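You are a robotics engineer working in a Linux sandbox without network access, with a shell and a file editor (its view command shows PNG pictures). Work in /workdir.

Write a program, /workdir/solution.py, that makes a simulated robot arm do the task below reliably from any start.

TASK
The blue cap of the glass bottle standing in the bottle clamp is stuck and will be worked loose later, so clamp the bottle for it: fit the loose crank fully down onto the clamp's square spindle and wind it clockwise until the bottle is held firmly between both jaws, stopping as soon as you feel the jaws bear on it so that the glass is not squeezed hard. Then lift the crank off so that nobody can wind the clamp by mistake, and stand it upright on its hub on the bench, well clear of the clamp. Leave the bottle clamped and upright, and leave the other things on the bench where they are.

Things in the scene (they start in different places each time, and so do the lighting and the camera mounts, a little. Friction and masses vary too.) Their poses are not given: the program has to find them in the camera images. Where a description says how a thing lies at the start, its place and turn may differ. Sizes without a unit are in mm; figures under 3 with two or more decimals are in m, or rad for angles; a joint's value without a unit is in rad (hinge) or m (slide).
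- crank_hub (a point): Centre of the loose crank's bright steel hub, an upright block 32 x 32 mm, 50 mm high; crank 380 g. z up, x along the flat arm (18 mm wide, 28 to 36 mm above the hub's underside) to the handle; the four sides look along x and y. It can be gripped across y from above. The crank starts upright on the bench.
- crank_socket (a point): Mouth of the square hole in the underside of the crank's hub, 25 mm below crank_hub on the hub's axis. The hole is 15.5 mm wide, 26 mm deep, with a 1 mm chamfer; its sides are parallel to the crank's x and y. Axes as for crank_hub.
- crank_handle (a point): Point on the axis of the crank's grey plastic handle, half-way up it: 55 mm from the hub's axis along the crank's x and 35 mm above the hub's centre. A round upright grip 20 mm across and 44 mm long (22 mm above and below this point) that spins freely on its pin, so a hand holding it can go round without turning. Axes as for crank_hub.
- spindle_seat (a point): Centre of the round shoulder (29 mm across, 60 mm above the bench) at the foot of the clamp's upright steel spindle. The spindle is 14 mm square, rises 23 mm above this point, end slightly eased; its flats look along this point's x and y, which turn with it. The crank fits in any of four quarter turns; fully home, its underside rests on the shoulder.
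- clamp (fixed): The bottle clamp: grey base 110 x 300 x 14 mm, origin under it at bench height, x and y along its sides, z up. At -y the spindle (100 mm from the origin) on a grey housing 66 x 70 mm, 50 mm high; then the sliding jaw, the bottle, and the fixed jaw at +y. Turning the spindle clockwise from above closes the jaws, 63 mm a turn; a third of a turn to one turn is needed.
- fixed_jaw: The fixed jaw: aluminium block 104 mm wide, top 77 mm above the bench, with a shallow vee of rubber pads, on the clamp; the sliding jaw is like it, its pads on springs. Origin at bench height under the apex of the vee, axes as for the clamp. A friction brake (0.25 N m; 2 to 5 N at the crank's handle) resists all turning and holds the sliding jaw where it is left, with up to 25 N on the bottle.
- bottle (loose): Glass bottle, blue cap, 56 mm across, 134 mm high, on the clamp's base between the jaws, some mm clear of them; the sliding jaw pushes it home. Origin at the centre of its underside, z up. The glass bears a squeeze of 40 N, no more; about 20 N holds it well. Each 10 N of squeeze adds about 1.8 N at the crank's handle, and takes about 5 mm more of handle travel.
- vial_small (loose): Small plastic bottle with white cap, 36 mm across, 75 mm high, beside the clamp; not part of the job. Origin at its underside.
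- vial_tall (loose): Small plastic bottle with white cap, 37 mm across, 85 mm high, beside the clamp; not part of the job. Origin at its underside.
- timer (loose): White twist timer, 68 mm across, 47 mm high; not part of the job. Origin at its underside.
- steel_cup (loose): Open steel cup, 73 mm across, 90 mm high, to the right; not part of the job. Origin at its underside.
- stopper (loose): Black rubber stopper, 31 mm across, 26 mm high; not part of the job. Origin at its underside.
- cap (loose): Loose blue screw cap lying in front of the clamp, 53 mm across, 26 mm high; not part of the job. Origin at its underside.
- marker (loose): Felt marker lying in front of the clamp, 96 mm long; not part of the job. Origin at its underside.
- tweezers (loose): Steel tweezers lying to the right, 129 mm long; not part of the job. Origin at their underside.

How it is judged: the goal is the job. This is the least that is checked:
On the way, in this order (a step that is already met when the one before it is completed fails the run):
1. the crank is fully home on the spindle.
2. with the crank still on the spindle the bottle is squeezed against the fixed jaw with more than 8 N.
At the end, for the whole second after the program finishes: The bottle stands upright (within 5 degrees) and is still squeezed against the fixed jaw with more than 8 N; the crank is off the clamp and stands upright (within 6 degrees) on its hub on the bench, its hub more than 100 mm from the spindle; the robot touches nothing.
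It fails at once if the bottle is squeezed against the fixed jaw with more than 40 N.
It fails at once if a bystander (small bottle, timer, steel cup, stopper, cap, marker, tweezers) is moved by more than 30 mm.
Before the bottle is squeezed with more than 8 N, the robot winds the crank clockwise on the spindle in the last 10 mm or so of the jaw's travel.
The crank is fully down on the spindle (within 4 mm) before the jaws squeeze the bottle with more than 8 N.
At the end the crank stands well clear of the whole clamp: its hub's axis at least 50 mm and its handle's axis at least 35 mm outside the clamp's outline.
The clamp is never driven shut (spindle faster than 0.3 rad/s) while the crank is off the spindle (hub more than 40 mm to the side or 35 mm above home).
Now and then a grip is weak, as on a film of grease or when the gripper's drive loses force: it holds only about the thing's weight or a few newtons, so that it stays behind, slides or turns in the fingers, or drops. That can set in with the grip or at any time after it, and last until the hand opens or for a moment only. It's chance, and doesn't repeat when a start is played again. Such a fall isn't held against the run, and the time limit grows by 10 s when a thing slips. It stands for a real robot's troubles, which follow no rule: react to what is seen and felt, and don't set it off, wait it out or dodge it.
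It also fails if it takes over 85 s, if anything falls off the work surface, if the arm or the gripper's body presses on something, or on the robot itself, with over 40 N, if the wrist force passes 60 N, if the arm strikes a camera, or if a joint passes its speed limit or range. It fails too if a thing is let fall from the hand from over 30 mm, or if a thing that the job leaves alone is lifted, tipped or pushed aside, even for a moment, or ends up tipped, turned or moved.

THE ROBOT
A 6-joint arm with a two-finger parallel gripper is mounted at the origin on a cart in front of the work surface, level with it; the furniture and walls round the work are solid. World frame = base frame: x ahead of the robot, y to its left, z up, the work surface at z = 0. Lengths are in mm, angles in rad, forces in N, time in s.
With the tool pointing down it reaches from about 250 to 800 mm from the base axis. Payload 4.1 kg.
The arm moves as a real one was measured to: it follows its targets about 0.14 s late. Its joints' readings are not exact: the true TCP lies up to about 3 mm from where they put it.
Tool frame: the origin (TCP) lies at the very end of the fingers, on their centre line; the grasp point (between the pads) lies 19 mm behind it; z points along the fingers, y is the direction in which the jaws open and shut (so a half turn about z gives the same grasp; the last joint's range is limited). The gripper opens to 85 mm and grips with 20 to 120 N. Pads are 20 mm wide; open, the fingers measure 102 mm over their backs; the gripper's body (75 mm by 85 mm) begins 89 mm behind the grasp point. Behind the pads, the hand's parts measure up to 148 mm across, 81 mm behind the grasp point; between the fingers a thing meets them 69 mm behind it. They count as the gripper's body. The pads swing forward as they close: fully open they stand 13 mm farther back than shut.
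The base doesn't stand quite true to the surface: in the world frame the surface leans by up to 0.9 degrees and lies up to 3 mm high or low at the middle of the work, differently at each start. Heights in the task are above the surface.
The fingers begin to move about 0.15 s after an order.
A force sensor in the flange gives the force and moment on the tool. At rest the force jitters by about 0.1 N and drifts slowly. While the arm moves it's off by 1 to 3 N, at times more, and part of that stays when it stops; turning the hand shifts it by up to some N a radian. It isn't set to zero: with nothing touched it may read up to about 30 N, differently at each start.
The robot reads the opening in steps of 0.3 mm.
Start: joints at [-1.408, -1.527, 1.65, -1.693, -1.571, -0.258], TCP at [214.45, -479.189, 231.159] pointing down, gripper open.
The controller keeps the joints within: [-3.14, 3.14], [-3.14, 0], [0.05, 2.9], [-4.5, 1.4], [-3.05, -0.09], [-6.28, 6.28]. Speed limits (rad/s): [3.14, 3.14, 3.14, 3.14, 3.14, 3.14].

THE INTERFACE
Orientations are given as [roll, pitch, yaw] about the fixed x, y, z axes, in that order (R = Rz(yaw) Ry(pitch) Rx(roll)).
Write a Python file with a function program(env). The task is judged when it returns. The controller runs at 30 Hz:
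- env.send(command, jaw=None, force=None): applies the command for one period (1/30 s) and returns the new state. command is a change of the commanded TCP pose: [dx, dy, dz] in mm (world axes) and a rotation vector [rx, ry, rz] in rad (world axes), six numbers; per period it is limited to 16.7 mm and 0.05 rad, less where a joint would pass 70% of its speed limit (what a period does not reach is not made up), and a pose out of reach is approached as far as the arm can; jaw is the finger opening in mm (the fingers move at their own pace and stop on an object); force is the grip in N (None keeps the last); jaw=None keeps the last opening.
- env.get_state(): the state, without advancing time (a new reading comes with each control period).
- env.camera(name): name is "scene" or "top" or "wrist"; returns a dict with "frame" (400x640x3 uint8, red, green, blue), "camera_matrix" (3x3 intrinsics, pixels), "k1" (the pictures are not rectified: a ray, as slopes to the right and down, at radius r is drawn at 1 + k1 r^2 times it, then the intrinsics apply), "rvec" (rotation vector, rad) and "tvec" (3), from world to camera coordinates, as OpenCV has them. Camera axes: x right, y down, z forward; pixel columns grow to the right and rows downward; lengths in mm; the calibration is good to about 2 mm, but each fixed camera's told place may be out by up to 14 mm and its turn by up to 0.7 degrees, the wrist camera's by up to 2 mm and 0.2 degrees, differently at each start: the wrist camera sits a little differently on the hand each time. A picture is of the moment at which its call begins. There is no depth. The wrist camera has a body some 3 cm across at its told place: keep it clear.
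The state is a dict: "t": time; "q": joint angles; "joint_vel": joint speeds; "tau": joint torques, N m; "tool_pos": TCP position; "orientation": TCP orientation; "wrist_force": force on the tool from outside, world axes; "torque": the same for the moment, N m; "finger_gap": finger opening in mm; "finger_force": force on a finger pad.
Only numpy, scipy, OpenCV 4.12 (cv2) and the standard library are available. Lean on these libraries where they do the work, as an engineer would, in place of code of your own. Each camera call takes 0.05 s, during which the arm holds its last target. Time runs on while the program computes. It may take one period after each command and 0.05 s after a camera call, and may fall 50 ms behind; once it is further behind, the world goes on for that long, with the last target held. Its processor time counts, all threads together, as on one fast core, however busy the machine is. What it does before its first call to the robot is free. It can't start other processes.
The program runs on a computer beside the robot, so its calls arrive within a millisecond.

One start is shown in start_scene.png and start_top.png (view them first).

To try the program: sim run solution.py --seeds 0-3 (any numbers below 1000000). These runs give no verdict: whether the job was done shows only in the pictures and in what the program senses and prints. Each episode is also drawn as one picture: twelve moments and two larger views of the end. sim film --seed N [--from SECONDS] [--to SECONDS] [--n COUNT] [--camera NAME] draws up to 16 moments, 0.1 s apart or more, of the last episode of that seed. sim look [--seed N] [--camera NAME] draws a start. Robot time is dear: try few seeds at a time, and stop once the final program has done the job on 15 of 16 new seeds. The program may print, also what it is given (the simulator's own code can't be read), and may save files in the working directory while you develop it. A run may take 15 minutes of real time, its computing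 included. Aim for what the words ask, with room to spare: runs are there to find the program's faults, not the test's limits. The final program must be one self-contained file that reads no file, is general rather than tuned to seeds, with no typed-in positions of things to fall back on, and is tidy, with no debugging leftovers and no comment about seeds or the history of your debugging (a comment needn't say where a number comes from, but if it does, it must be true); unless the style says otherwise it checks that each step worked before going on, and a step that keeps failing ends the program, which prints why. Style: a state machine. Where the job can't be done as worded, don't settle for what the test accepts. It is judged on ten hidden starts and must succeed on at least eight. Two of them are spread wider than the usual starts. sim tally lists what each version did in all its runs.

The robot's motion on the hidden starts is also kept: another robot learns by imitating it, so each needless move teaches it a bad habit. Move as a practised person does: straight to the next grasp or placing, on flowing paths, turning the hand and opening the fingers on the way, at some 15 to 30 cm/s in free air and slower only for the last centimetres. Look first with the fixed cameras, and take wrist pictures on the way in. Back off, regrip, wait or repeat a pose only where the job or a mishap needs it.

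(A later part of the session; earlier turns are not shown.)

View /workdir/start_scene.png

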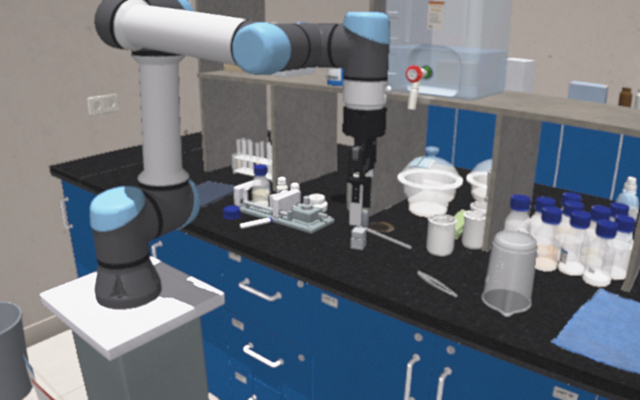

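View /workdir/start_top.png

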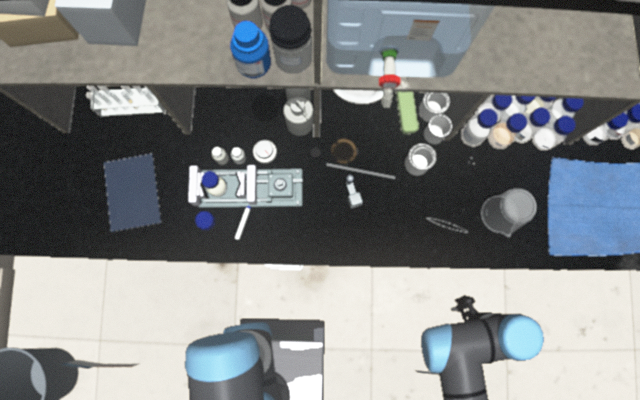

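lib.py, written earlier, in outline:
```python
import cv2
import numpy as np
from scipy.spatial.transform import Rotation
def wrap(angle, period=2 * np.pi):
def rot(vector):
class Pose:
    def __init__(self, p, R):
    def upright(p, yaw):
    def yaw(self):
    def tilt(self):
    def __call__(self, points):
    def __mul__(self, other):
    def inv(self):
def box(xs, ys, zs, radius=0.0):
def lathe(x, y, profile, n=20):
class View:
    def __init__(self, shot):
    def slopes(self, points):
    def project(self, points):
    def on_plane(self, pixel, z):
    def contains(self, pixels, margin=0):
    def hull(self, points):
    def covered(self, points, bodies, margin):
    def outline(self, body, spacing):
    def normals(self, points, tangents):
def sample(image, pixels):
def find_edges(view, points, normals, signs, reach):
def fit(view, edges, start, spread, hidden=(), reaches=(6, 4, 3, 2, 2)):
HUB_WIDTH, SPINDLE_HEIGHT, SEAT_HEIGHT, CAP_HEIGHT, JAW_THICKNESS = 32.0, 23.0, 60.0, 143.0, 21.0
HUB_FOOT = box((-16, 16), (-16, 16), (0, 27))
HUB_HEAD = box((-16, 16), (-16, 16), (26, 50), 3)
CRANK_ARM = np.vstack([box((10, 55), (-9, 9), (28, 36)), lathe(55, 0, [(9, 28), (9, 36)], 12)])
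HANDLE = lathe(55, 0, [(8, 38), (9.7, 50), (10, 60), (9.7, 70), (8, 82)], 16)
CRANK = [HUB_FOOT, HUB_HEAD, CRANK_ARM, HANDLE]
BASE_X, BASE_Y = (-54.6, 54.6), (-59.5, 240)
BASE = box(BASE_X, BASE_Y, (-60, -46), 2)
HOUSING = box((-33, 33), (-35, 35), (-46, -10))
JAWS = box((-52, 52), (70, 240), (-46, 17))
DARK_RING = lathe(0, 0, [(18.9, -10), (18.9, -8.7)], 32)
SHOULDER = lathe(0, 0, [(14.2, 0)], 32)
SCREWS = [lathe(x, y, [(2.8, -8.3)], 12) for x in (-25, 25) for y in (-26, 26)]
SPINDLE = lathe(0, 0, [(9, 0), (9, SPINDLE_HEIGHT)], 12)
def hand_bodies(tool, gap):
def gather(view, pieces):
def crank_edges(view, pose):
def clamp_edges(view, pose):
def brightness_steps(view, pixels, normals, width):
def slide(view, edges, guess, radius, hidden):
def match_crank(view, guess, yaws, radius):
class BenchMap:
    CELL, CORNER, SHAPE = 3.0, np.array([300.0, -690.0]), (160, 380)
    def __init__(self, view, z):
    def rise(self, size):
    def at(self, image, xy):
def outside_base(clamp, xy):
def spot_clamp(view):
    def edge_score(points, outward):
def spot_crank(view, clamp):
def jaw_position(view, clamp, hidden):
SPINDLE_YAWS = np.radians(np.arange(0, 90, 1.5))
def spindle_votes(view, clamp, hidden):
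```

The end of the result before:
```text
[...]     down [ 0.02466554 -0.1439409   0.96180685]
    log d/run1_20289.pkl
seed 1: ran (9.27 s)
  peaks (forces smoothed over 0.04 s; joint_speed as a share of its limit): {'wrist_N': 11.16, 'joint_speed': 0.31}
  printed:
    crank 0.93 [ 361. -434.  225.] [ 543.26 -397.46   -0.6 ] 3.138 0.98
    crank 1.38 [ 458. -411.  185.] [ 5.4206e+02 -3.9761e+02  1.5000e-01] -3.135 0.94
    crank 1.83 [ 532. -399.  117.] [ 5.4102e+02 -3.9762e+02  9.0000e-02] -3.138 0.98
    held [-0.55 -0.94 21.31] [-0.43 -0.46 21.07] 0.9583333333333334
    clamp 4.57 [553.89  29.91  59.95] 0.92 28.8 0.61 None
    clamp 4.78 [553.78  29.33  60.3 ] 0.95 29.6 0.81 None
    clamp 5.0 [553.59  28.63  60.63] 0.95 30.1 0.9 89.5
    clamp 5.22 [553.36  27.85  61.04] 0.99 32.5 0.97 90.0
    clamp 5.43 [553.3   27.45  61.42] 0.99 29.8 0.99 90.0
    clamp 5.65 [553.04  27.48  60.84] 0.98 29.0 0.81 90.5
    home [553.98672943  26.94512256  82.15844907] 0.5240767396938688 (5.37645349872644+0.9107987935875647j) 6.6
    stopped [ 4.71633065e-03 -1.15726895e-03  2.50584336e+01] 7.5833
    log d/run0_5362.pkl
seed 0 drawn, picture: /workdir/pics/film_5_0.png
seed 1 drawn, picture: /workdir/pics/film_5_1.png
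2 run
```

```bash
cd /workdir; cat > pl.py <<'E'
import pickle,sys,cv2,numpy as np
def plot(f,out='a.png',t0=0,t1=99):
    log,pics=pickle.load(open(f,'rb'))
    S=[l[2] for l in log]; t=np.array([s['t'] for s in S]); m=(t>=t0)&(t<=t1)
    g=lambda k:np.array([s[k] for s in S])
    cmd=np.cumsum([l[0] for l in log],0); P=g('tool_pos'); cmd[:,:3]+=[214.448,-479.189,231.155]
    rows=[('z',np.c_[P[:,2],cmd[:,2]]),('speed',np.linalg.norm(np.gradient(P,t,axis=0),axis=1)[:,None]),('cmd-p',np.clip(cmd[:,:3]-P,-3,3)),('F',g('wrist_force')-g('wrist_force')[0]),('Txy',g('torque')[:,:2]-g('torque')[0,:2]),('Tz',g('torque')[:,2:]),('q6',g('q')[:,5:]),('gap',g('finger_gap')[:,None]),('ff',g('finger_force')[:,None])]
    H,W=200,1800; ims=[]; t=t[m]
    for n,y in rows:
        y=y[m]; im=np.full((H,W,3),255,np.uint8); lo,hi=y.min(),y.max()+1e-6
        X=lambda t_:(t_-t[0])/(t[-1]-t[0])*(W-80)+70
        for k in range(int(t[0])+1,int(t[-1])+1): cv2.line(im,(int(X(k)),0),(int(X(k)),H),(225,)*3); cv2.putText(im,str(k),(int(X(k)),H-2),0,.4,(0,0,0))
        for v in np.linspace(lo,hi,5): yy=int(H-15-(v-lo)/(hi-lo)*(H-30)); cv2.line(im,(70,yy),(W,yy),(225,)*3); cv2.putText(im,'%.2f'%v,(0,yy+4),0,.45,(0,0,0))
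        for j in range(y.shape[1]): cv2.polylines(im,[np.c_[X(t),H-15-(y[:,j]-lo)/(hi-lo)*(H-30)].astype(np.int32)],0,[(0,0,255),(0,160,0),(255,0,0)][j],1,cv2.LINE_AA)
        cv2.putText(im,n,(80,20),0,.7,(0,0,0)); ims.append(im)
    cv2.imwrite(out,np.vstack(ims))
if __name__=='__main__': plot(sys.argv[1],sys.argv[2],*map(float,sys.argv[3:]))
E
python3 pl.py d/run1_20289.pkl a.png; python3 - <<'E'
import pickle,cv2,numpy as np
ims=[]
for f,ix in (('d/run1_20289.pkl',(5,8,9,10,11,-1)),('d/run0_5362.pkl',(4,5,9,11,12,13))):
    log,pics=pickle.load(open(f,'rb'))
    ims+=[pics[i][2]['frame'] for i in ix]
cv2.imwrite('b.png',np.vstack([np.hstack(ims[i:i+3]) for i in range(0,12,3)])[...,::-1])
for c,j,s in log[-45:]: print(round(s['t'],2),np.round(c[:3],2),s['tool_pos'].round(2),s['wrist_force'].round(1),s['torque'].round(3),s['finger_gap'],round(s['finger_force'],1))
E
```

View /workdir/a.png

View /workdir/b.png

```text
6.4 [ 0.    0.03 -0.05] [553.72  26.62 115.3 ] [ 2.  -3.3 -8.8] [-0.004  0.069 -0.063] 27.09 97.6
6.43 [ 0.    0.02 -0.04] [553.73  26.71 115.21] [ 2.4 -2.8 -8.8] [-0.007  0.065 -0.057] 27.09 97.6
6.47 [ 0.    0.02 -0.03] [553.73  26.78 115.12] [ 2.3 -3.2 -9.1] [-0.016  0.064 -0.062] 27.09 97.6
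6.5 [ 0.    0.01 -0.02] [553.74  26.84 115.06] [ 2.5 -3.5 -9. ] [-0.014  0.06  -0.061] 27.09 97.6
6.53 [ 0.    0.01 -0.02] [553.74  26.88 115.01] [ 2.4 -3.3 -9.1] [-0.016  0.056 -0.059] 27.09 97.6
6.57 [ 0.    0.01 -0.01] [553.74  26.9  114.97] [ 2.7 -3.1 -9.1] [-0.021  0.058 -0.061] 27.09 97.6
6.6 [ 0.    0.01 -0.01] [553.74  26.93 114.94] [ 2.8 -3.1 -9.1] [-0.018  0.067 -0.077] 27.09 97.6
6.68 [ 0.    0.   -0.33] [553.75  26.96 114.88] [ 2.5 -3.3 -9.1] [-0.013  0.064 -0.057] 27.09 97.6
6.72 [ 0.    0.   -0.33] [553.75  26.96 114.85] [ 2.6 -3.5 -8.9] [-0.006  0.067 -0.067] 27.09 97.6
6.75 [ 0.    0.   -0.33] [553.77  26.97 114.75] [ 2.8 -3.2 -8.7] [-0.004  0.067 -0.065] 27.09 97.6
6.78 [ 0.    0.   -0.33] [553.78  26.97 114.57] [ 2.5 -3.3 -8.8] [-0.016  0.067 -0.066] 27.09 97.6
6.82 [ 0.    0.   -0.33] [553.77  26.97 114.33] [ 2.8 -3.1 -9.2] [-0.002  0.052 -0.056] 27.09 97.6
6.85 [ 0.    0.   -0.33] [553.77  26.96 114.06] [ 2.7 -2.9 -9. ] [-0.012  0.074 -0.058] 27.09 97.6
6.88 [ 0.    0.   -0.33] [553.77  26.97 113.76] [ 2.8 -2.9 -9. ] [-0.008  0.066 -0.066] 27.09 97.6
6.92 [ 0.    0.   -0.33] [553.75  26.97 113.44] [ 2.4 -3.  -9.1] [-0.012  0.06  -0.067] 27.09 97.6
6.95 [ 0.    0.   -0.33] [553.76  26.97 113.12] [ 2.7 -2.9 -8.7] [-0.009  0.058 -0.06 ] 27.09 97.6
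6.98 [ 0.    0.   -0.33] [553.75  26.97 112.79] [ 3.  -3.3 -8.8] [-0.001  0.059 -0.059] 27.09 97.6
7.02 [ 0.    0.   -0.33] [553.76  26.97 112.47] [ 3.2 -3.5 -8.6] [-0.012  0.051 -0.064] 27.09 97.6
7.05 [ 0.    0.   -0.33] [553.75  26.98 112.13] [ 3.3 -3.7 -9.2] [-0.006  0.06  -0.076] 27.09 97.6
7.08 [ 0.    0.   -0.33] [553.75  26.98 111.8 ] [ 2.7 -3.6 -8.5] [-0.007  0.069 -0.063] 27.09 97.6
7.12 [ 0.    0.   -0.33] [553.75  26.98 111.47] [ 2.1 -3.2 -8.5] [-0.012  0.061 -0.061] 27.09 97.6
7.15 [ 0.    0.   -0.33] [553.74  26.98 111.13] [ 2.5 -3.3 -8.6] [-0.018  0.063 -0.074] 27.09 97.6
7.18 [ 0.    0.   -0.33] [553.75  26.97 110.8 ] [ 2.  -3.5 -9.2] [-0.011  0.064 -0.063] 27.09 97.6
7.22 [ 0.    0.   -0.33] [553.75  26.97 110.47] [ 2.6 -3.2 -8.7] [-0.018  0.055 -0.065] 27.09 97.6
7.25 [ 0.    0.   -0.33] [553.75  26.97 110.14] [ 2.1 -3.5 -8.9] [-0.01   0.074 -0.063] 27.09 97.6
7.28 [ 0.    0.   -0.33] [553.75  26.98 109.8 ] [ 2.5 -3.7 -8.9] [-0.008  0.071 -0.067] 27.09 97.6
7.32 [ 0.    0.   -0.33] [553.74  26.97 109.46] [ 2.2 -3.7 -8.3] [-0.01  0.06 -0.07] 27.09 97.6
7.35 [ 0.    0.   -0.33] [553.75  26.97 109.13] [ 2.1 -3.9 -8.6] [-0.007  0.055 -0.063] 27.09 97.6
7.38 [ 0.    0.   -0.33] [553.75  26.98 108.8 ] [ 2.3 -3.7 -8.4] [-0.015  0.053 -0.08 ] 27.09 97.6
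7.42 [ 0.    0.   -0.33] [553.75  26.98 108.47] [ 2.1 -3.7 -8.8] [-0.009  0.06  -0.073] 27.09 97.6
7.45 [ 0.    0.   -0.33] [553.75  26.98 108.14] [ 2.4 -3.3 -8.7] [-0.02   0.063 -0.052] 27.09 97.6
7.48 [ 0.    0.   -0.33] [553.75  26.97 107.81] [ 2.2 -3.2 -8.6] [-0.008  0.058 -0.051] 27.09 97.6
7.52 [ 0.    0.   -0.33] [553.79  26.96 107.52] [ 1.3 -3.  -4.2] [ 0.072  0.299 -0.068] 27.09 97.8
7.55 [ 0.    0.   -0.33] [553.88  26.96 107.35] [ 0.8 -3.  -1.7] [ 0.092  0.555 -0.063] 27.09 98.1
7.58 [-0.1   0.04  1.16] [553.99  26.94 107.22] [ 0.3 -2.9  1.3] [ 0.112  0.744 -0.058] 27.09 98.4
7.62 [-0.    0.    0.03] [554.05  26.93 107.18] [ 0.3 -2.6  0.7] [ 0.077  0.754 -0.074] 27.09 98.5
7.65 [-0.01  0.    0.06] [554.03  26.93 107.24] [ 1.2 -3.3 -1.2] [ 0.008  0.558 -0.083] 27.09 98.4
7.68 [-0.01  0.    0.06] [553.99  26.93 107.33] [ 1.7 -3.6 -2.3] [-0.027  0.396 -0.08 ] 27.09 98.2
7.72 [-0.   -0.    0.04] [553.96  26.94 107.39] [ 2.  -3.3 -3. ] [-0.055  0.308 -0.06 ] 27.09 98.1
7.75 [0.   0.   0.03] [553.93  26.94 107.45] [ 2.3 -3.8 -3.7] [-0.068  0.211 -0.052] 27.09 98.1
7.78 [0.   0.   0.03] [553.9   26.93 107.49] [ 2.4 -3.7 -4.4] [-0.088  0.151 -0.057] 27.09 98.0
7.82 [0.   0.   0.02] [553.88  26.94 107.51] [ 2.6 -3.5 -4.4] [-0.101  0.107 -0.054] 27.09 98.0
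7.85 [0.   0.   0.02] [553.87  26.93 107.54] [ 2.6 -3.4 -5. ] [-0.102  0.058 -0.053] 27.09 98.0
7.88 [0.   0.   0.01] [553.86  26.94 107.55] [ 2.8 -3.7 -5.2] [-0.114  0.048 -0.059] 27.09 97.9
7.92 [0.   0.   0.01] [553.86  26.94 107.57] [ 2.7 -3.7 -5.5] [-0.106  0.024 -0.057] 27.09 97.9
```

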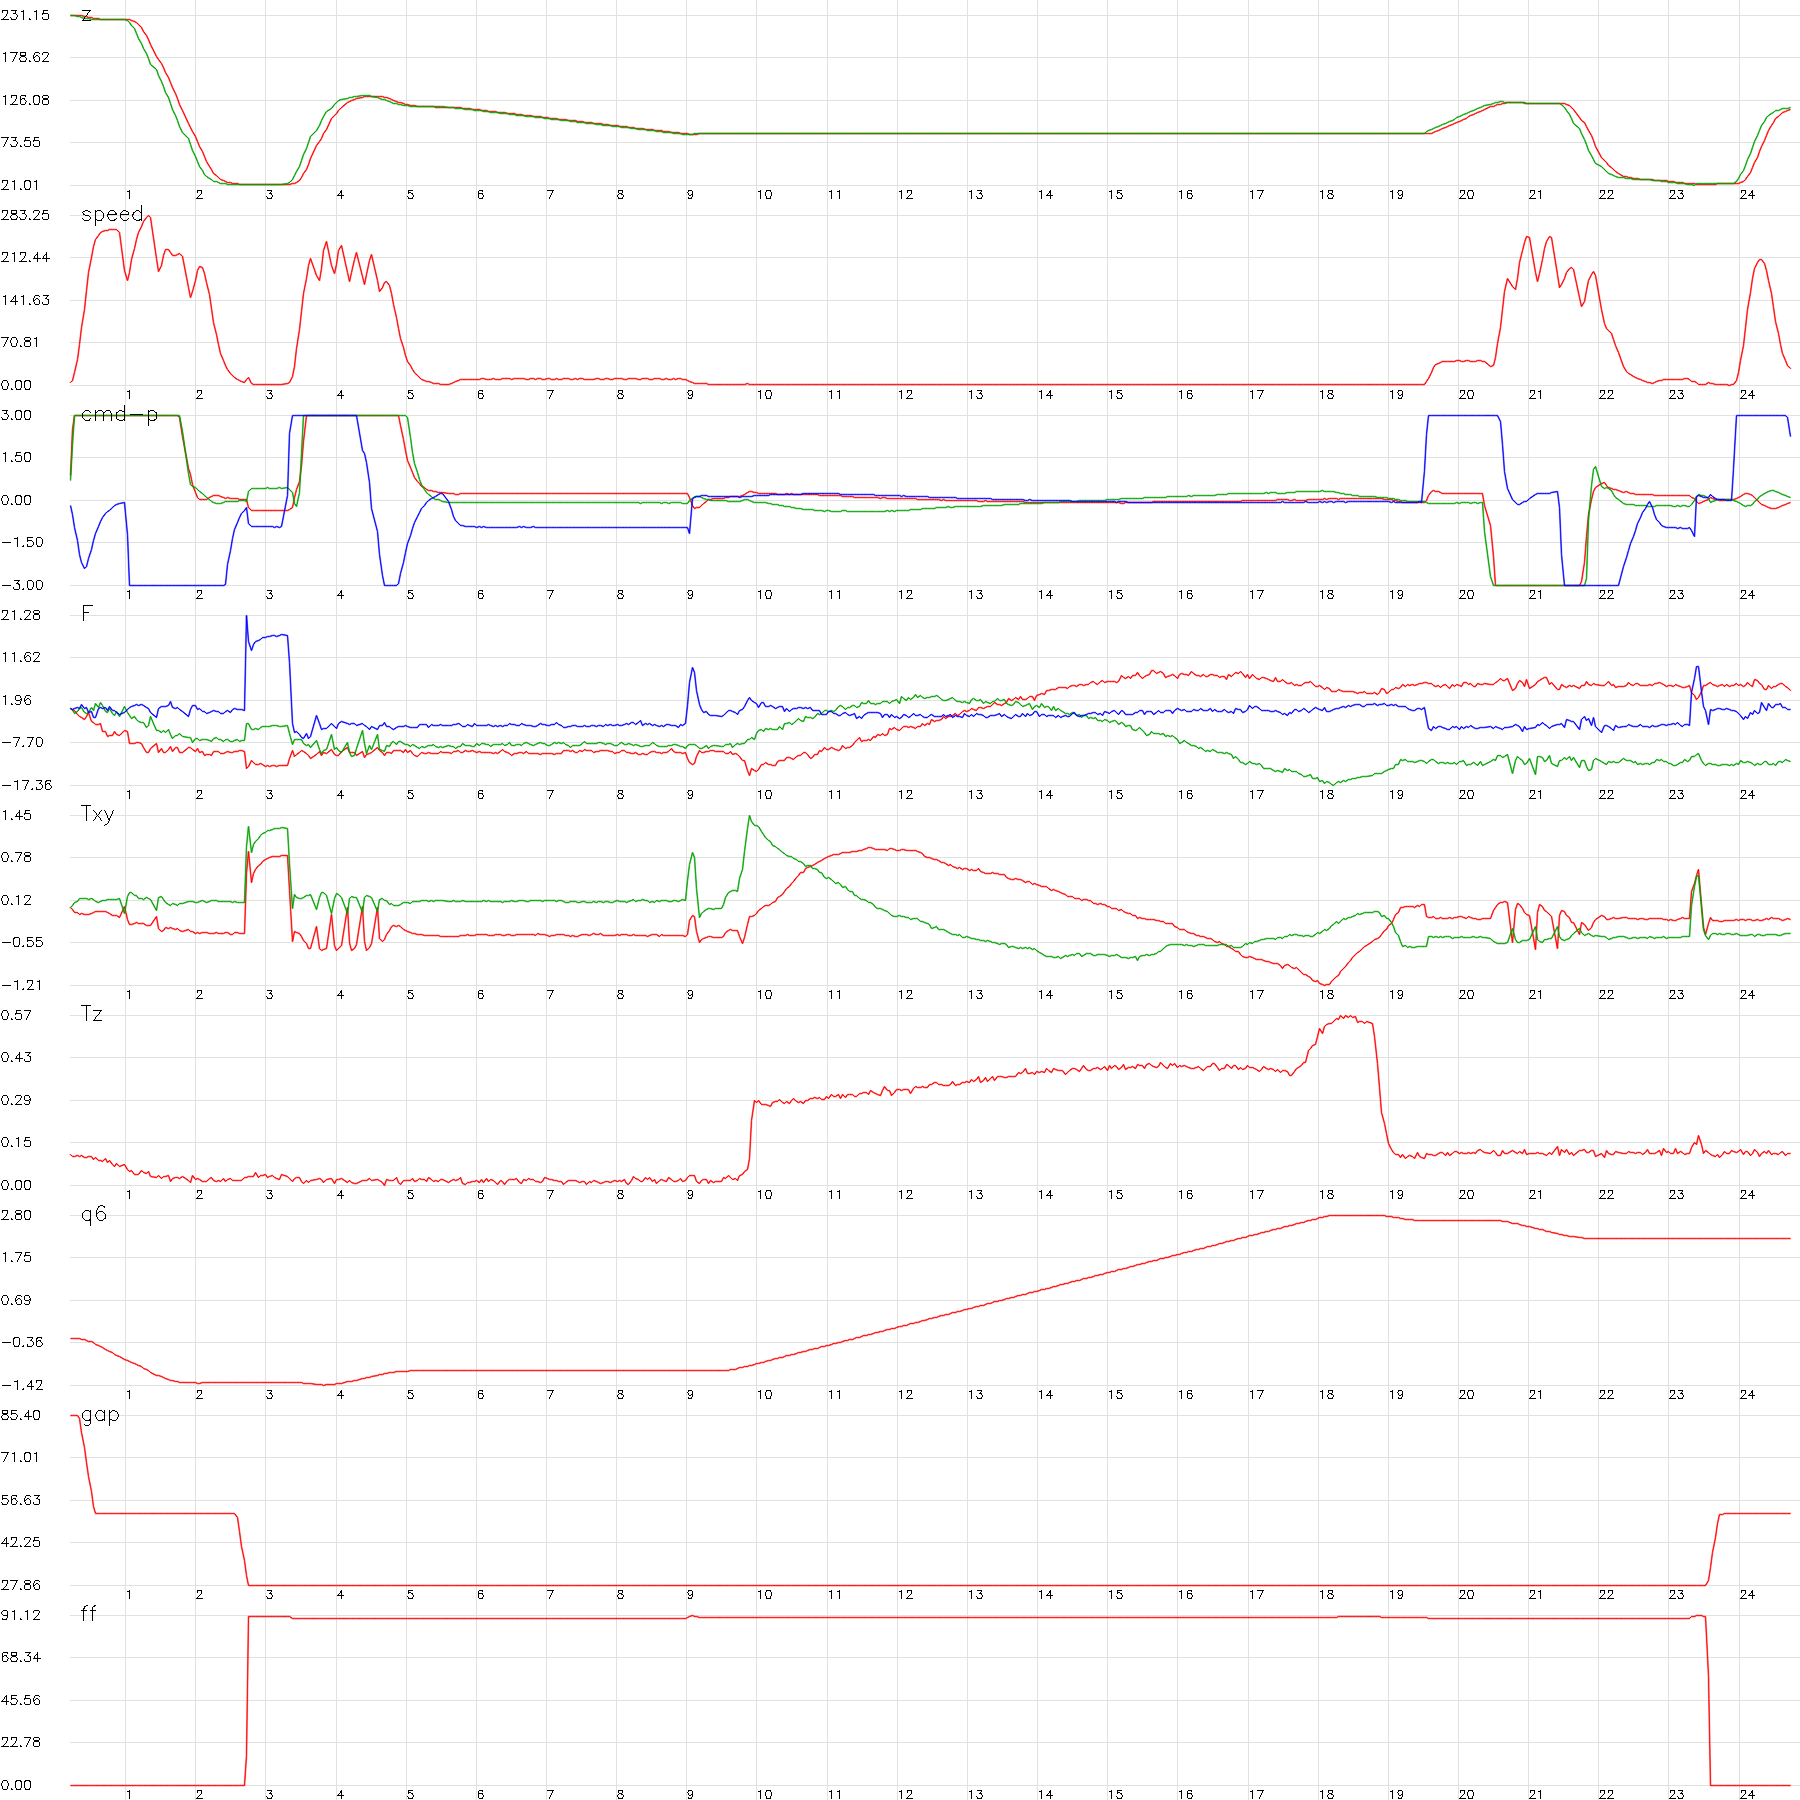

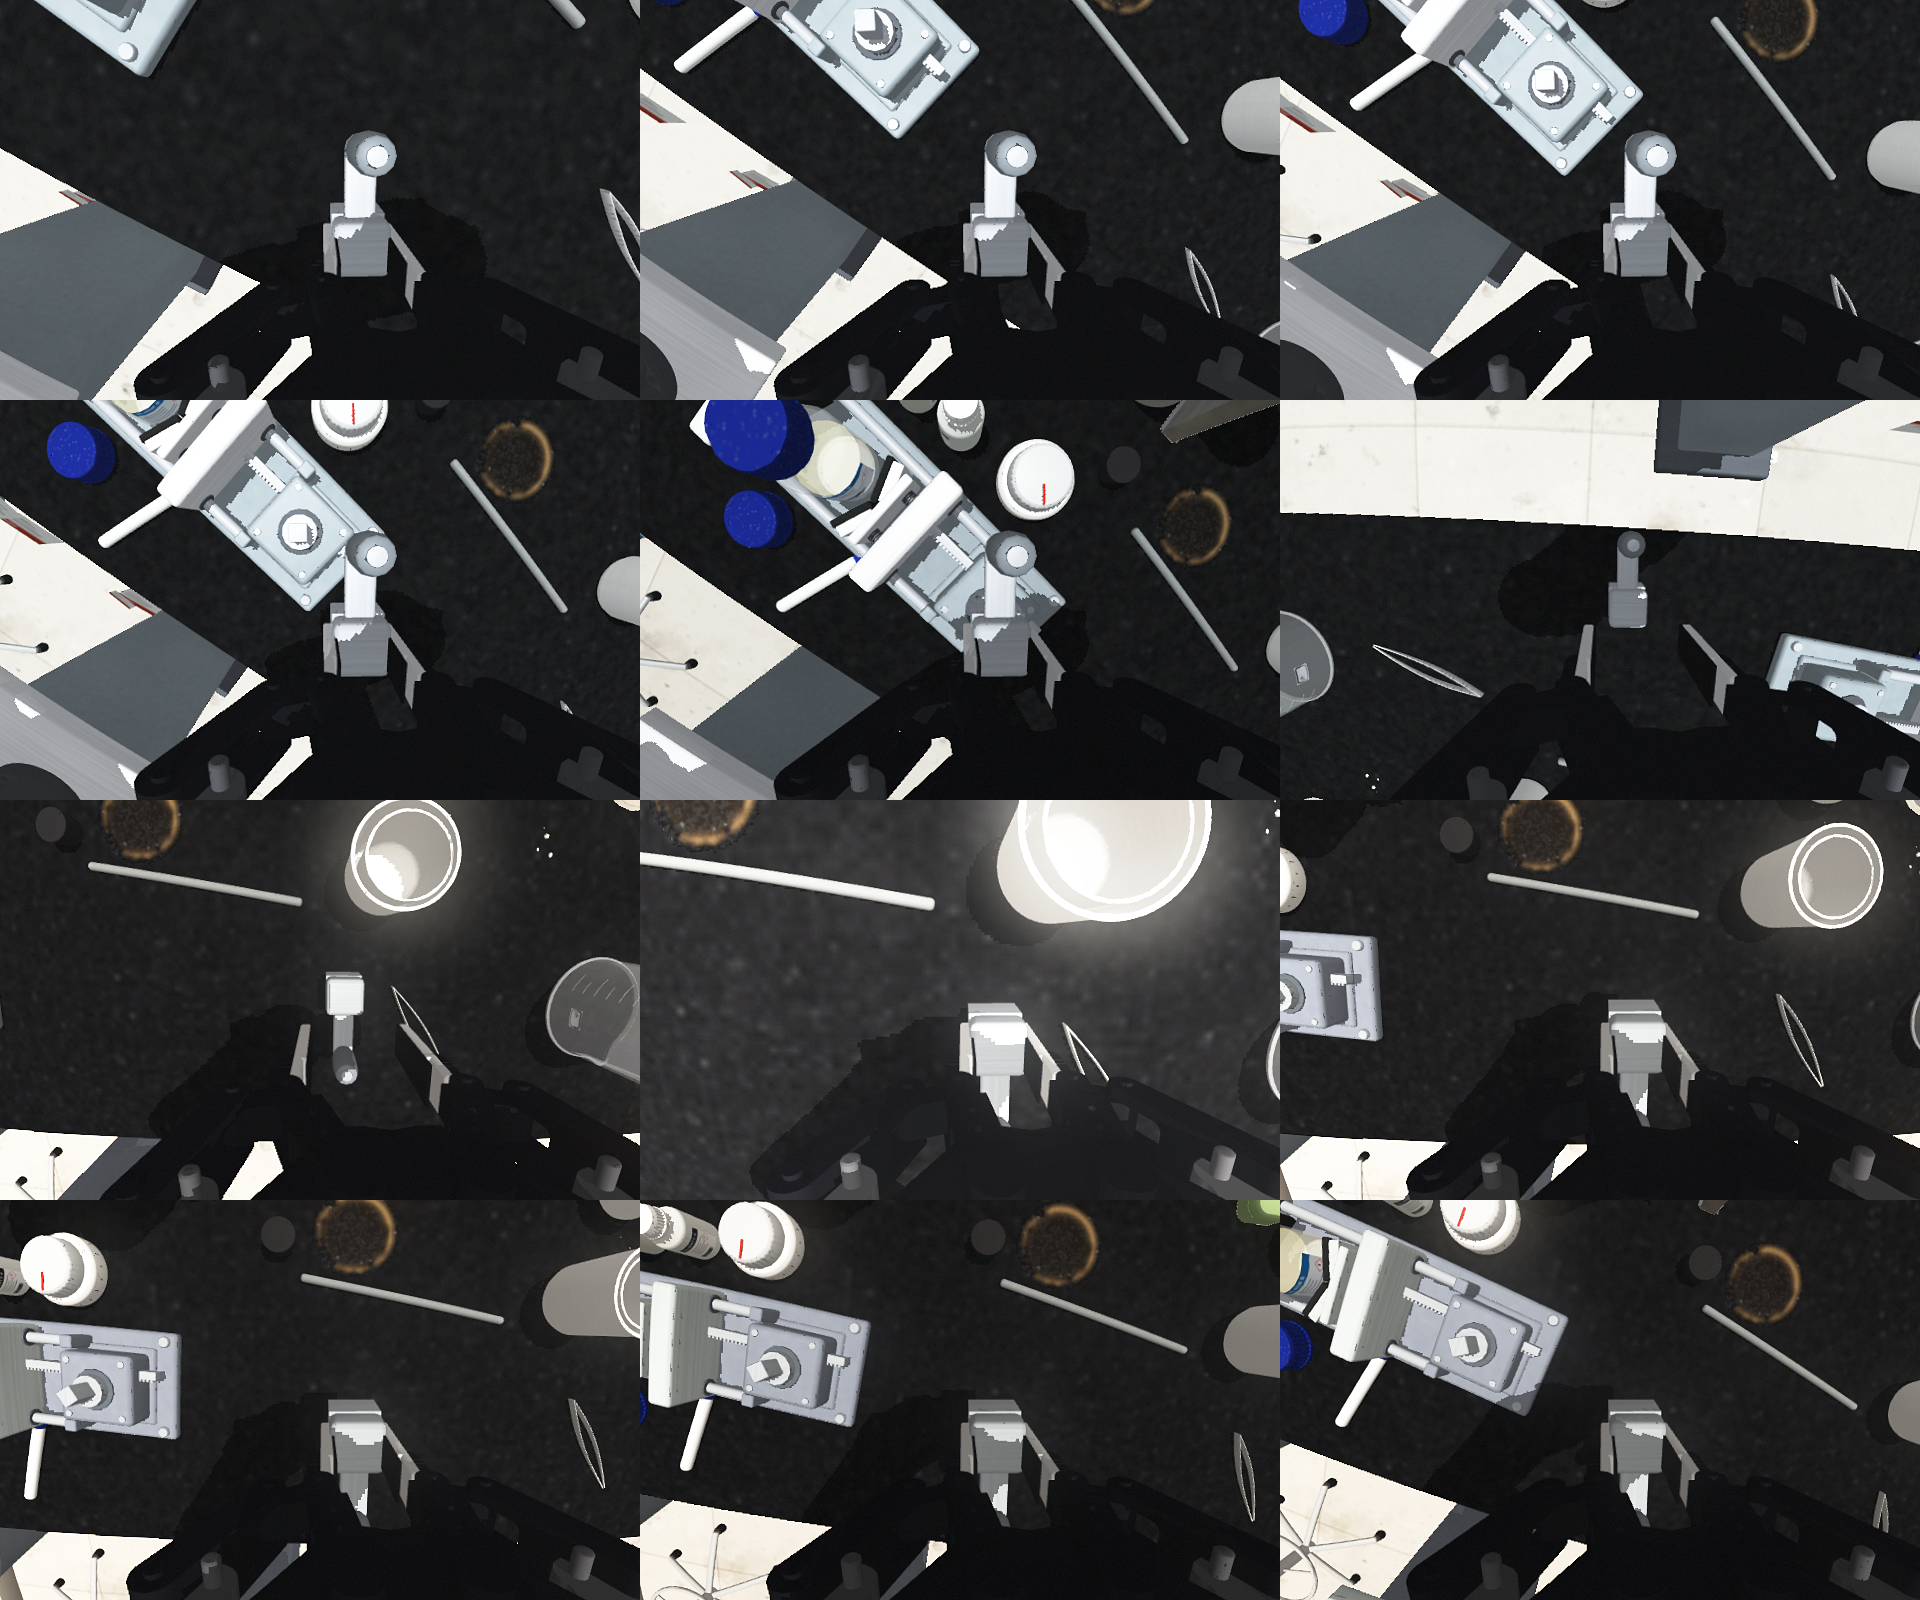

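```bash
cd /workdir; cat vis.py mod.py > lib.py; cat > t2.py <<'E'
from lib import *
import pickle,sys
def tool(s): return Pose(s['tool_pos'],Rotation.from_euler('xyz',s['orientation']).as_matrix())
ims=[]
for f,flip,cl,i0 in (('d/run1_20289.pkl',0,Pose.upright([518.6,-84.6,64.6],-.138),5),('d/run0_5362.pkl',1,Pose.upright([553,27.5,61],-.05),5)):
    log,pics=pickle.load(open(f,'rb'))
    for i,(n,s,c) in enumerate(pics):
        if n!='wrist' or i<i0: continue
        v=View(c); T=tool(s); H=hand_bodies(T,32)
        g=T*Pose([0,0,21],rot([np.pi,0,0])@rot([0,0,np.pi*flip]))
        p,sh=fit(v,crank_edges,g,[3,3,3,.005,.005,.005],H); h=T.inv()*p
        g=slide(v,clamp_edges,cl,6,H)
        q,s2=fit(v,clamp_edges,g,[15,15,5,.008,.008,.1],H+[p(b) for b in CRANK])
        print(i,round(s['t'],2),T.p.round(1),round(T.yaw,2),'held',h.p.round(2),round(sh,2),'clamp',q.p.round(2),q.R[:2,2].round(4),round(s2,2),(T.inv()*q).p.round(1))
        if i in (6,len(pics)-3,len(pics)-1) or (not flip and i in(11,)):
            im=cv2.resize(v.rgb[120:330,230:440],None,fx=4,fy=4,interpolation=cv2.INTER_CUBIC)
            for P,e in ((p,crank_edges),(q,clamp_edges)):
              pts=e(v,P)[0]; pts=pts[~v.covered(pts,H,2.5)]
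              for u in v.project(pts): cv2.circle(im,tuple(((u-[230,120]+.5)*4-.5).round().astype(int).tolist()),1,(255,0,0),-1)
            ims.append(im)
ims=ims[:2]+ims[-2:]
cv2.imwrite('a.png',np.vstack([np.hstack(ims[:2]),np.hstack(ims[2:])])[...,::-1])
E
python3 t2.py
```

View /workdir/a.png

```text
5 3.23 [ 434.7 -299.1   22.1] 0.5 held [ 0.04  0.52 19.63] 0.92 clamp [518.98 -84.24  64.78] [ 0.0006 -0.0004] 1.0 [ 177.6 -147.3  -42.9]
6 3.64 [ 435.9 -294.1   53.3] 0.54 held [1.000e-02 5.900e-01 1.969e+01] 0.93 clamp [519.08 -84.18  64.79] [ 0.0003 -0.0002] 1.0 [ 178.7 -138.1  -11.3]
7 3.86 [ 445.2 -270.9   89.7] 0.61 held [ 0.05  0.6  19.61] 0.92 clamp [519.14 -84.34  64.05] [ 0.0004 -0.0014] 0.93 [ 167.2 -111.    25.7]
8 4.08 [ 459.6 -234.6  116.4] 0.64 held [ 0.04  0.63 19.67] 0.94 clamp [519.11 -84.56  64.15] [-0.0006 -0.0088] 0.94 [137.  -85.3  52.2]
9 4.29 [ 475.3 -194.5  127.6] 0.64 held [ 0.04  0.66 19.68] 0.91 clamp [518.85 -84.72  64.57] [-0.0017 -0.0064] 0.92 [100.6 -61.9  63.1]
10 4.51 [ 491.2 -154.2  130.8] 0.64 held [-0.22  0.83 20.31] 0.64 clamp [518.62 -84.57  64.52] [-0.0024 -0.0059] 0.92 [ 63.6 -39.4  66.2]
11 5.53 [518.1 -84.2 117.3] 0.64 held [-0.29  1.59 20.29] 0.6 clamp [518.31 -84.46  64.24] [-0.0016 -0.0055] 0.94 [ 0.1  0.4 53. ]
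12 9.41 [518.2 -84.2  84.1] 0.64 held [-0.31  1.74 20.58] 0.56 clamp [518.32 -84.55  64.04] [-0.001 -0.008] 0.95 [-0.1  0.4 20.1]
13 18.69 [521.2 -83.   84.2] 3.07 held [ 0.26 -0.64 18.81] 0.4 clamp [521.63 -82.03  64.34] [-0.0013 -0.002 ] 0.95 [-0.3  1.  19.9]
14 20.38 [521.3 -82.8 114.5] -3.08 held [ 0.14  0.83 19.95] 0.39 clamp [521.67 -81.58  64.44] [ 0.0011 -0.0008] 0.93 [-0.5  1.2 50.1]
15 20.69 [ 513.9 -101.4  122.7] -3.08 held [ 0.14  0.58 19.22] 0.51 clamp [521.73 -81.81  64.97] [ 0.0004 -0.    ] 0.94 [-9.  19.1 57.7]
16 21.01 [ 489.9 -161.4  122.2] -3.08 held [ 0.07  0.72 19.17] 0.77 clamp [522.48 -81.46  63.51] [-0.0018 -0.0007] 0.93 [-37.2  77.9  58.8]
17 21.32 [ 464.  -225.6  122. ] -3.08 held [ 0.    0.64 19.43] 0.98 clamp [523.6  -81.05  63.02] [-0.0008 -0.0007] 0.97 [-67.9 140.8  59. ]
18 21.64 [ 441.5 -281.6  114.3] -3.08 held [-0.    0.64 19.49] 0.99 clamp [523.78 -80.33  62.76] [-0.0036 -0.0006] 0.82 [-93.8 196.1  51.5]
19 21.96 [ 433.5 -301.    69.2] -3.08 held [-0.13  0.67 19.83] 0.96 clamp [524.34 -79.26  61.57] [-0.0012 -0.0002] 0.97 [-103.5  216.1    7.7]
20 22.27 [ 433.9 -298.8   35.6] -3.08 held [1.000e-02 6.500e-01 1.953e+01] 0.99 clamp [522.8  -81.94  65.07] [-0.  0.] 1.0 [-101.3  211.4  -29.3]
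21 24.73 [ 434.4 -298.8  114. ] -3.08 held [-0.16 -0.93 21.42] 0.11 clamp [523.77 -80.46  63.17] [-0.0029 -0.0006] 0.65 [-101.8  212.8   50.8]
5 3.28 [ 541.4 -398.    21.2] 0.0 held [-0.67 -0.85 21.76] 0.96 clamp [553.   27.5  61. ] [0. 0.] 0.0 [  13.1 -425.4  -40.5]
6 3.7 [ 540.8 -393.1   52.1] 0.0 held [-0.55 -0.87 21.57] 0.96 clamp [553.   27.5  61. ] [0. 0.] 0.0 [  12.7 -420.6   -8.4]
7 3.92 [ 541.  -368.5   88.5] -0.0 held [ 1.72 -1.6  21.65] 0.88 clamp [553.   27.5  61. ] [0. 0.] 0.0 [  11.9 -395.9   27.9]
8 4.13 [ 541.6 -329.2  114.7] -0.0 held [ 1.93 -1.88 20.7 ] 0.78 clamp [554.18  30.18  60.78] [ 0.0011 -0.0005] 1.0 [  12.5 -359.4   54. ]
9 4.35 [ 541.9 -286.1  125.1] -0.0 held [ 1.99 -1.92 20.45] 0.79 clamp [553.95  30.19  60.07] [ 0.0033 -0.0038] 0.96 [  12.  -316.2   65.1]
10 4.57 [ 542.2 -242.7  127.9] -0.0 held [ 1.99 -1.93 20.49] 0.79 clamp [553.89  29.88  60.  ] [ 0.0048 -0.0032] 0.92 [  11.6 -272.5   68. ]
11 4.78 [ 543.2 -199.4  128.7] 0.02 held [ 2.   -1.96 20.43] 0.8 clamp [553.76  29.35  60.3 ] [ 0.0049 -0.0048] 0.95 [  14.7 -228.5   68.5]
12 5.0 [ 545.3 -156.1  129. ] 0.14 held [ 1.95 -1.91 20.6 ] 0.79 clamp [553.57  28.63  60.68] [ 0.0054 -0.0044] 0.95 [  34.5 -181.7   68.3]
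13 5.22 [ 547.5 -112.9  129.3] 0.35 held [ 1.95 -1.93 20.59] 0.79 clamp [553.35  27.85  61.17] [ 0.0035 -0.0046] 0.94 [  53.5 -130.3   68.2]
14 5.43 [549.6 -69.6 129.6] 0.48 held [ 1.88 -1.82 20.83] 0.84 clamp [553.25  27.51  61.31] [ 0.0055 -0.0001] 0.98 [ 47.7 -84.7  68.3]
15 5.65 [551.7 -26.9 129. ] 0.52 held [ 2.06 -2.09 19.96] 0.68 clamp [552.99  27.51  60.81] [ 0.0061 -0.0021] 0.98 [ 28.  -46.7  68.2]
16 6.6 [553.7  26.9 114.9] 0.52 held [ 0.99 -1.79 22.06] 0.42 clamp [552.72  27.5   60.87] [ 0.0063 -0.0016] 0.97 [-0.6 -1.  54.1]
17 7.92 [553.9  26.9 107.6] 0.52 held [ 1.76 -2.05 20.45] 0.46 clamp [552.58  27.47  60.75] [ 0.0048 -0.0028] 0.95 [-0.8 -1.1 46.8]
```

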